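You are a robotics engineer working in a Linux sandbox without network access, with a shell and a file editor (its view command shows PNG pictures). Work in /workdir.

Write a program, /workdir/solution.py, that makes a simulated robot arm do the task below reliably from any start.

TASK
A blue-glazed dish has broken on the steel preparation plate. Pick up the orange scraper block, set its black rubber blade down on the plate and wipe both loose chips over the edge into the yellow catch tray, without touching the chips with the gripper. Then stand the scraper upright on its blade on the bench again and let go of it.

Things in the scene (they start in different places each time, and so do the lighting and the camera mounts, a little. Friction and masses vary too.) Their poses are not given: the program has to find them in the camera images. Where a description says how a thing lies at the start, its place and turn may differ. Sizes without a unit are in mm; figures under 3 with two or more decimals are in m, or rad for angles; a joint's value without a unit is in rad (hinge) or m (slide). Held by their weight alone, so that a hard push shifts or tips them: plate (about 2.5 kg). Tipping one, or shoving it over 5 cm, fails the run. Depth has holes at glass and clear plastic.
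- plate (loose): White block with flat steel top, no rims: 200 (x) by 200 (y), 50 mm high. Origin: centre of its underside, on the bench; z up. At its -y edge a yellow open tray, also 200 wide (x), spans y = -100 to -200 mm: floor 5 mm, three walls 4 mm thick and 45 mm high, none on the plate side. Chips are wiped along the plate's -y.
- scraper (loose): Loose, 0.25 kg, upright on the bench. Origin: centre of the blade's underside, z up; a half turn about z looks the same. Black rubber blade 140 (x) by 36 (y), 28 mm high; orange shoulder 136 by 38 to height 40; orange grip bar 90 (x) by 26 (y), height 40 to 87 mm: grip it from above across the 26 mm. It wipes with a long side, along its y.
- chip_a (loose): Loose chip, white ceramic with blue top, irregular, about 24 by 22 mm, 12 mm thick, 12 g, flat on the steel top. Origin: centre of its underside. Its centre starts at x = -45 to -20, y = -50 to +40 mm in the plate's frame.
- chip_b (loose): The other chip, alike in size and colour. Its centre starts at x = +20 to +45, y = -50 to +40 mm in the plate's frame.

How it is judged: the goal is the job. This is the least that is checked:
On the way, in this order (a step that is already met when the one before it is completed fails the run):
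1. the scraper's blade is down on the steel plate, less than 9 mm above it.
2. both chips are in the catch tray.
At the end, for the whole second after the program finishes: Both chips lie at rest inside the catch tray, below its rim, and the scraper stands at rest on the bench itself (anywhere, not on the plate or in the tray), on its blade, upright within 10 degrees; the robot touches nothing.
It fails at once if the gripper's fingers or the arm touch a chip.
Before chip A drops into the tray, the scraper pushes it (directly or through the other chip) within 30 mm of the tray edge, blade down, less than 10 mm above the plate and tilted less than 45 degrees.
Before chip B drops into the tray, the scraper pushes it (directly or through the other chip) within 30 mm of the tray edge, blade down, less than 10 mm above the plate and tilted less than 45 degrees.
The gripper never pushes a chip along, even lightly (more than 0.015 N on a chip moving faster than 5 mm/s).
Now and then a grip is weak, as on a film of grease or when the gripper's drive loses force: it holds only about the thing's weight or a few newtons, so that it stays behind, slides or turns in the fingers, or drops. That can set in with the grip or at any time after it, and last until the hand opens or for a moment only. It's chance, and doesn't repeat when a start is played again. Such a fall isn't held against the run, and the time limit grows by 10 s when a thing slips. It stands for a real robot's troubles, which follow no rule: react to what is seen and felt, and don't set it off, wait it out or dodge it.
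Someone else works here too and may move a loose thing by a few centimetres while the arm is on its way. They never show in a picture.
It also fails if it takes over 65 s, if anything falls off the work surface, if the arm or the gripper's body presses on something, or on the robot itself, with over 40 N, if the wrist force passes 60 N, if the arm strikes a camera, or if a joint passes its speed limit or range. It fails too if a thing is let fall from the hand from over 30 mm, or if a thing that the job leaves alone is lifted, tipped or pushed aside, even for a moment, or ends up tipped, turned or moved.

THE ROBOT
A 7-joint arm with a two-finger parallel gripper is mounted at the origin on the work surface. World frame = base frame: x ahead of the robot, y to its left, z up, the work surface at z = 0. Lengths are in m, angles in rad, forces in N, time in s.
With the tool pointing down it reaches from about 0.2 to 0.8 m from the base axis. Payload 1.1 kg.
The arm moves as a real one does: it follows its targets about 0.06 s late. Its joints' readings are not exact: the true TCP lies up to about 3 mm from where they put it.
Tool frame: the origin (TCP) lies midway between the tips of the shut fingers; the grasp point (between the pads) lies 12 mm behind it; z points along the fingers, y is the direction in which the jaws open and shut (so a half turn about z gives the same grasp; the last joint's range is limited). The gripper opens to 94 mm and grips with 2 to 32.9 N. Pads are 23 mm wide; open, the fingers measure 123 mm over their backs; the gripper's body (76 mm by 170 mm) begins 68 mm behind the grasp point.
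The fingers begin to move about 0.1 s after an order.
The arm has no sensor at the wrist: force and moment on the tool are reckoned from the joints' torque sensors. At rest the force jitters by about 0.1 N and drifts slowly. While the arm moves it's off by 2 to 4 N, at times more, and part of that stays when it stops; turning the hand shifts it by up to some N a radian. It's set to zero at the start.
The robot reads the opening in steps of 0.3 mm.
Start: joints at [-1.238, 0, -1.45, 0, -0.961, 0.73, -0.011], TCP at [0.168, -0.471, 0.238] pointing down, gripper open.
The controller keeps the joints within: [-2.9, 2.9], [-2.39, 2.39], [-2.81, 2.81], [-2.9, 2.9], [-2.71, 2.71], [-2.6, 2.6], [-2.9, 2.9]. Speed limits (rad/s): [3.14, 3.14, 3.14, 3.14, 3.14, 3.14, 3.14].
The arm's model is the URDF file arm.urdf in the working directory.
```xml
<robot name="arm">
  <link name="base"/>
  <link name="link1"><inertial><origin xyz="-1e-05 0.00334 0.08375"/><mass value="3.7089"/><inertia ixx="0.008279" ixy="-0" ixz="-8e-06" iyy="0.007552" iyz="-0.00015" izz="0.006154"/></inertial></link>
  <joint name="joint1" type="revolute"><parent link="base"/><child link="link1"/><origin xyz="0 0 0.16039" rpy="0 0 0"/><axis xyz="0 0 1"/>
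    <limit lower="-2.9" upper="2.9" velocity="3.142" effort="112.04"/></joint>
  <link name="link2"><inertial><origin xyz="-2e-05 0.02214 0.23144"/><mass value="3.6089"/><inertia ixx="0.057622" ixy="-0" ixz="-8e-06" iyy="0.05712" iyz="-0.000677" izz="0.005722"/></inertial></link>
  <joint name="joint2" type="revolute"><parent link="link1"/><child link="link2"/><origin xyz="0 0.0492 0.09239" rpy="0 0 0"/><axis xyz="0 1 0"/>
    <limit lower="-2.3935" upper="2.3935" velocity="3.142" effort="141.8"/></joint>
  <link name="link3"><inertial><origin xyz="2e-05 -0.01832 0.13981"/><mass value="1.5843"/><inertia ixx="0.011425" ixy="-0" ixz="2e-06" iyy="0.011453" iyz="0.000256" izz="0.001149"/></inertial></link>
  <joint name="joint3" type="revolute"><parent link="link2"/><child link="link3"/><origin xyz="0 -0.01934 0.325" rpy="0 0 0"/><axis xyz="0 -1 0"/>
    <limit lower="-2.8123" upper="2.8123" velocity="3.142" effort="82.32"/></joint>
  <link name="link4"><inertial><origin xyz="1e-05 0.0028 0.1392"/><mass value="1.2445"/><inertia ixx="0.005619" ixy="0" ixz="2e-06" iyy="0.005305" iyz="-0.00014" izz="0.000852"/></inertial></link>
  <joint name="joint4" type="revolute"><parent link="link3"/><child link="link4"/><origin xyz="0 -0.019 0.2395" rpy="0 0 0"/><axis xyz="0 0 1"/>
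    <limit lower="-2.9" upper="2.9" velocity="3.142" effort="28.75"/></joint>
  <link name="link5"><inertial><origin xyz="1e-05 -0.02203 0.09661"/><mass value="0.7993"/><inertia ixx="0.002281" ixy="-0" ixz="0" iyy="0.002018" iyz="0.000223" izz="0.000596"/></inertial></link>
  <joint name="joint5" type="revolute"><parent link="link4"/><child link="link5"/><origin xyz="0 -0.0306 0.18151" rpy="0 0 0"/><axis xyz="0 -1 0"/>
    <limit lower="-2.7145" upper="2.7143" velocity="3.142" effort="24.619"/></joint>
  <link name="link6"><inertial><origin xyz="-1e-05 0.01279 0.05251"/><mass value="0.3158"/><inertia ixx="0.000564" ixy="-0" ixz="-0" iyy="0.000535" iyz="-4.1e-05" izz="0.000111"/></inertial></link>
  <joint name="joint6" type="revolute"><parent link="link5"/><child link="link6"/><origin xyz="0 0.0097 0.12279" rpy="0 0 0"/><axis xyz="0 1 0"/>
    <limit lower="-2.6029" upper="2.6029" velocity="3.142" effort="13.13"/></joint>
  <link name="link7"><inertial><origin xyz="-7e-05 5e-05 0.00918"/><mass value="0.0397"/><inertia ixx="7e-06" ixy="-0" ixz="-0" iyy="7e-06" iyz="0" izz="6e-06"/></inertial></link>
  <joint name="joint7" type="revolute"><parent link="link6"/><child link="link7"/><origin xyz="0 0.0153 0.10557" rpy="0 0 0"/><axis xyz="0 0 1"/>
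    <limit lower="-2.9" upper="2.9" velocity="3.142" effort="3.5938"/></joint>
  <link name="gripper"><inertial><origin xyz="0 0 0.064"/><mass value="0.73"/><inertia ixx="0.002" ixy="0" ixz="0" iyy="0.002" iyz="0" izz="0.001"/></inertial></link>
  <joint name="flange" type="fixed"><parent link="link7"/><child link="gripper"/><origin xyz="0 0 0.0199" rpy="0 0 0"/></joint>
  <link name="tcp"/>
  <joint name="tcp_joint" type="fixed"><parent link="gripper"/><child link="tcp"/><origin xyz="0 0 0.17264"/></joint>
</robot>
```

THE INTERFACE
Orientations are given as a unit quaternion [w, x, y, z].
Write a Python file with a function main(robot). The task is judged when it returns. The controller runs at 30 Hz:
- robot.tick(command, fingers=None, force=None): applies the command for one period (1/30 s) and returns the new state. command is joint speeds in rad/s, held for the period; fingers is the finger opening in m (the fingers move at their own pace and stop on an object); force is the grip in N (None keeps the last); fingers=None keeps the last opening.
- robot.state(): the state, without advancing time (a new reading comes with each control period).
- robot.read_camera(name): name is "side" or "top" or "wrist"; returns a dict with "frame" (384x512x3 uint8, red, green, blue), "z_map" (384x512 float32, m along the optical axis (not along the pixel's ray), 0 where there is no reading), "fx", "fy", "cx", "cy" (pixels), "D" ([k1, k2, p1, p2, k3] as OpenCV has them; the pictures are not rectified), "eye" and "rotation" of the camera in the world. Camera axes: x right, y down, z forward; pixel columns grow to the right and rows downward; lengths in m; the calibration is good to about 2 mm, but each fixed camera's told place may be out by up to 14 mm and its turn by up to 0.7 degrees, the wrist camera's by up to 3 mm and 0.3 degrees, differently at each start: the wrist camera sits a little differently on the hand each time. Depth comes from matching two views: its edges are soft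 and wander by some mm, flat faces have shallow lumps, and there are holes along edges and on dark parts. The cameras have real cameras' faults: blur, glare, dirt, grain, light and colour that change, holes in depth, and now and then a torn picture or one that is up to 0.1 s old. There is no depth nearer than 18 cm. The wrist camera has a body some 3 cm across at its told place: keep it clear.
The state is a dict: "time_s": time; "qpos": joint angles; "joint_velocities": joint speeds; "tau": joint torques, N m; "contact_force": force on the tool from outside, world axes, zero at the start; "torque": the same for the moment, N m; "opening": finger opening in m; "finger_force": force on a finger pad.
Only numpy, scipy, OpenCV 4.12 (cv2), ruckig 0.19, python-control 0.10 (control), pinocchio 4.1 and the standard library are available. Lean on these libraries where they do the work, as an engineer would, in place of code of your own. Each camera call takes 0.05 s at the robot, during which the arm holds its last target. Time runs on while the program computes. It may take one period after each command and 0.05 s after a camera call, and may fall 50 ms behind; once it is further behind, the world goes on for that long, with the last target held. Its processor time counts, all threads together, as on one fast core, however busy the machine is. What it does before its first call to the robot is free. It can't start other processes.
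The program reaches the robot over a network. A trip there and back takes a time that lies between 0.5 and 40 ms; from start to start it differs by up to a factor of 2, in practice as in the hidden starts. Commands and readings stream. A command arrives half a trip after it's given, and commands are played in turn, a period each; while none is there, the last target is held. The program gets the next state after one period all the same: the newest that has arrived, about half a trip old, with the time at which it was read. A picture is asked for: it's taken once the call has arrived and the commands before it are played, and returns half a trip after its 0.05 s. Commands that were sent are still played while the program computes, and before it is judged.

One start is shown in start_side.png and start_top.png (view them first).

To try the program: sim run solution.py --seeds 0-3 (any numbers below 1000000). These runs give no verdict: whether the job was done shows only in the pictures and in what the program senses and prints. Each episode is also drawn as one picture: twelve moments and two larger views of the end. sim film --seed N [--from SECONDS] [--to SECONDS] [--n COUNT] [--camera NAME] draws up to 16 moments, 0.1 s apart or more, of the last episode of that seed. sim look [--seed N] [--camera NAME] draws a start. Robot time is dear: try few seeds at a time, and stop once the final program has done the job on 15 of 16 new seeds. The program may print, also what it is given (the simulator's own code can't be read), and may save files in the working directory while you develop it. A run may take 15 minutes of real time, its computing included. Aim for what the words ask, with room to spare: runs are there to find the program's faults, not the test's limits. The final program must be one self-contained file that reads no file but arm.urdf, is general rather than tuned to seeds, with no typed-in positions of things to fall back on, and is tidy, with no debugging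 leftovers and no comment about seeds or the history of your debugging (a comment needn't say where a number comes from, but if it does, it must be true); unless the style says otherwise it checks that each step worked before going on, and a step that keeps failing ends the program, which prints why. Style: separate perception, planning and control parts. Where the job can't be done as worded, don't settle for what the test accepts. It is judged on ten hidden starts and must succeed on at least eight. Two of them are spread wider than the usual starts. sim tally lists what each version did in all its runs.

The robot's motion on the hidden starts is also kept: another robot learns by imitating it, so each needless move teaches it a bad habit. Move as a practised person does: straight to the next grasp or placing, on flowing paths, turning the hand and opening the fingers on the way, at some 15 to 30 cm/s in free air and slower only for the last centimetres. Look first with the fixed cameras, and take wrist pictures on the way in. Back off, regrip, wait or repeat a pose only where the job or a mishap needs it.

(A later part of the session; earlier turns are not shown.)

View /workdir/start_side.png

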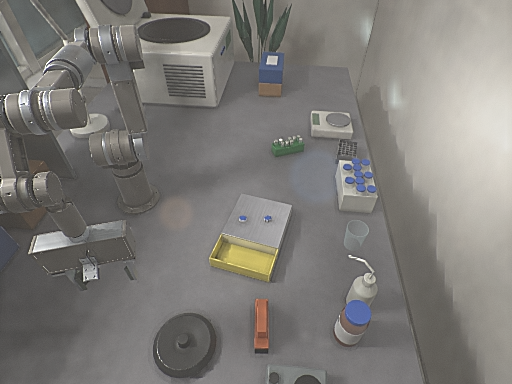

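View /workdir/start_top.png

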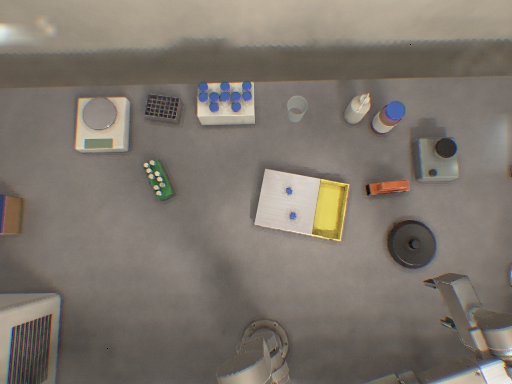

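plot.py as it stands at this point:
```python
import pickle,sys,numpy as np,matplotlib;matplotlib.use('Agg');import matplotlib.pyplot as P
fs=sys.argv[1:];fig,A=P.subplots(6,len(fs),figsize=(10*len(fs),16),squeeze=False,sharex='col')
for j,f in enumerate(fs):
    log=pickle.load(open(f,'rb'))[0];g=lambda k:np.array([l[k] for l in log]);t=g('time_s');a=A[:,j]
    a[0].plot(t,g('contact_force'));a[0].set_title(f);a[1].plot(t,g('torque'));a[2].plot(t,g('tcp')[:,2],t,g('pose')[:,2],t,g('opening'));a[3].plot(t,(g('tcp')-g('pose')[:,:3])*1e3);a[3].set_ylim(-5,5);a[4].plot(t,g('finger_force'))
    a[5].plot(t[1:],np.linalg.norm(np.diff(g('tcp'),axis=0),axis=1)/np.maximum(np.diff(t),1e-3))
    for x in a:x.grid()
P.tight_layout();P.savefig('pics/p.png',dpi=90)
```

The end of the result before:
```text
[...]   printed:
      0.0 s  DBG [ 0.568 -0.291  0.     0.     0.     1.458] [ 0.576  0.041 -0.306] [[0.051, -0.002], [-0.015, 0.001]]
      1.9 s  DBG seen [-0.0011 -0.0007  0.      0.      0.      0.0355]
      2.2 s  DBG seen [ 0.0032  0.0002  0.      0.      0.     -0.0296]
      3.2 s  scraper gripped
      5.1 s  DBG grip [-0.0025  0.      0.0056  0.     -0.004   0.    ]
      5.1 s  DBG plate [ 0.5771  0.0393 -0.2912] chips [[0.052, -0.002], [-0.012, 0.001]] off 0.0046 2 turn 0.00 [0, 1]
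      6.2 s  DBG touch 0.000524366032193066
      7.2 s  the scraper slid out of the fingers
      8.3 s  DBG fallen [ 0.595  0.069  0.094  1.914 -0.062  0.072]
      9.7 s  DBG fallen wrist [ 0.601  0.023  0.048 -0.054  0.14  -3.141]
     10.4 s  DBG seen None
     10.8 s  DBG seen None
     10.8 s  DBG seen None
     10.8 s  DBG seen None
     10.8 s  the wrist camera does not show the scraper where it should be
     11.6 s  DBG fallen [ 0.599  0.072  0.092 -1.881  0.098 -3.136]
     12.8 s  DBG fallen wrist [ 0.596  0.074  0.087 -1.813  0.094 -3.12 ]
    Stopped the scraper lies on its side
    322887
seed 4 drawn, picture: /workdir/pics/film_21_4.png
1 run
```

View /workdir/pics/film_21_4.png

```bash
cd /workdir; python3 plot.py data/iC_347590.pkl data/iD_322887.pkl; sim film --seed 0 --from 4.6 --to 8.2 --n 12
```

View /workdir/pics/p.png

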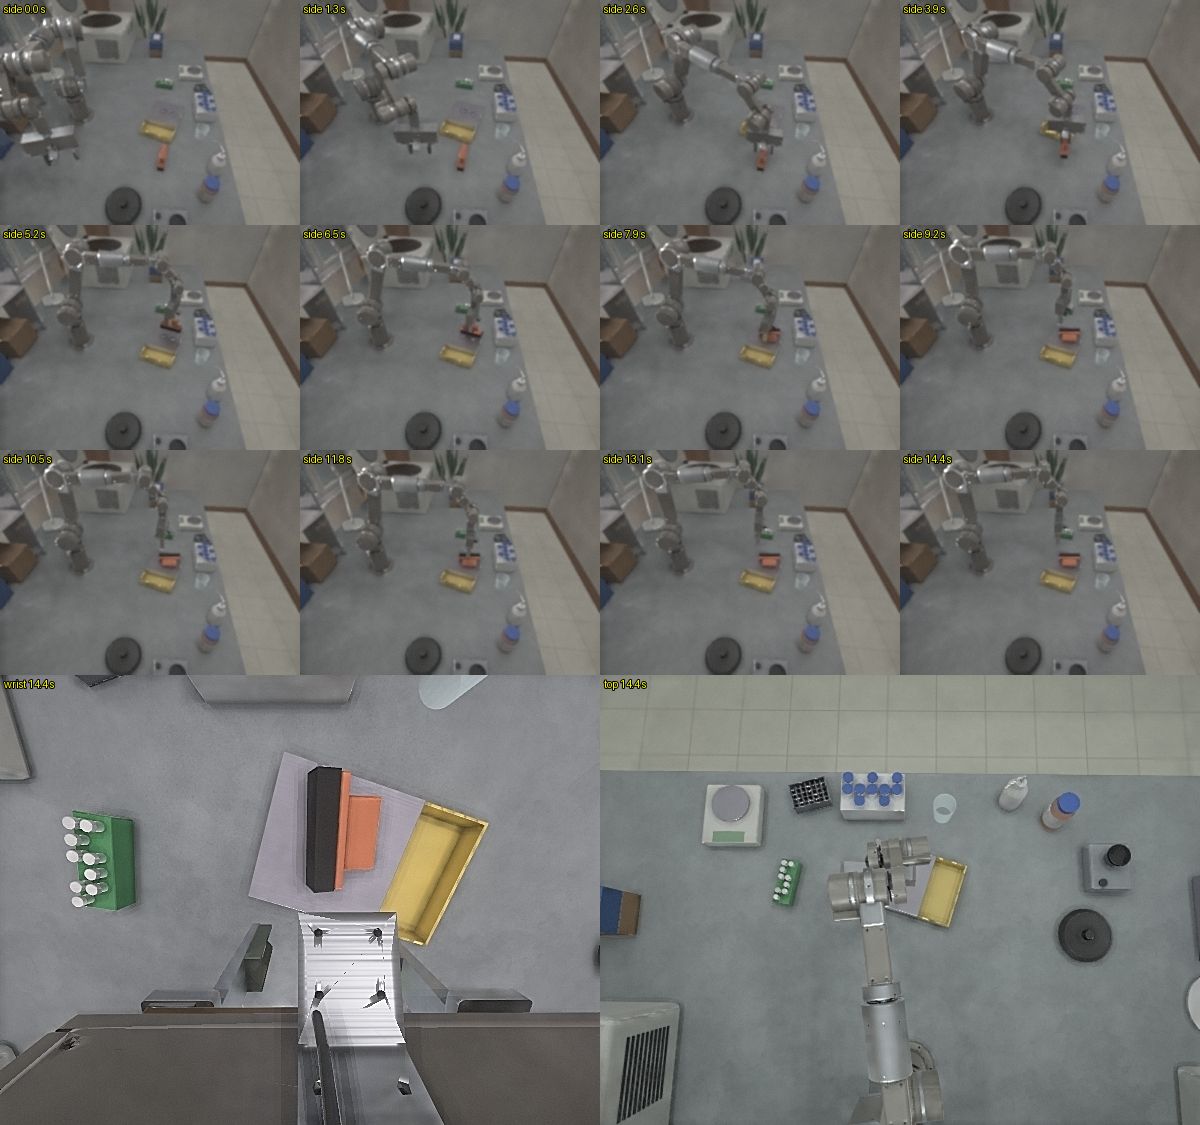

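```text
picture: /workdir/pics/part_0_0.png
```

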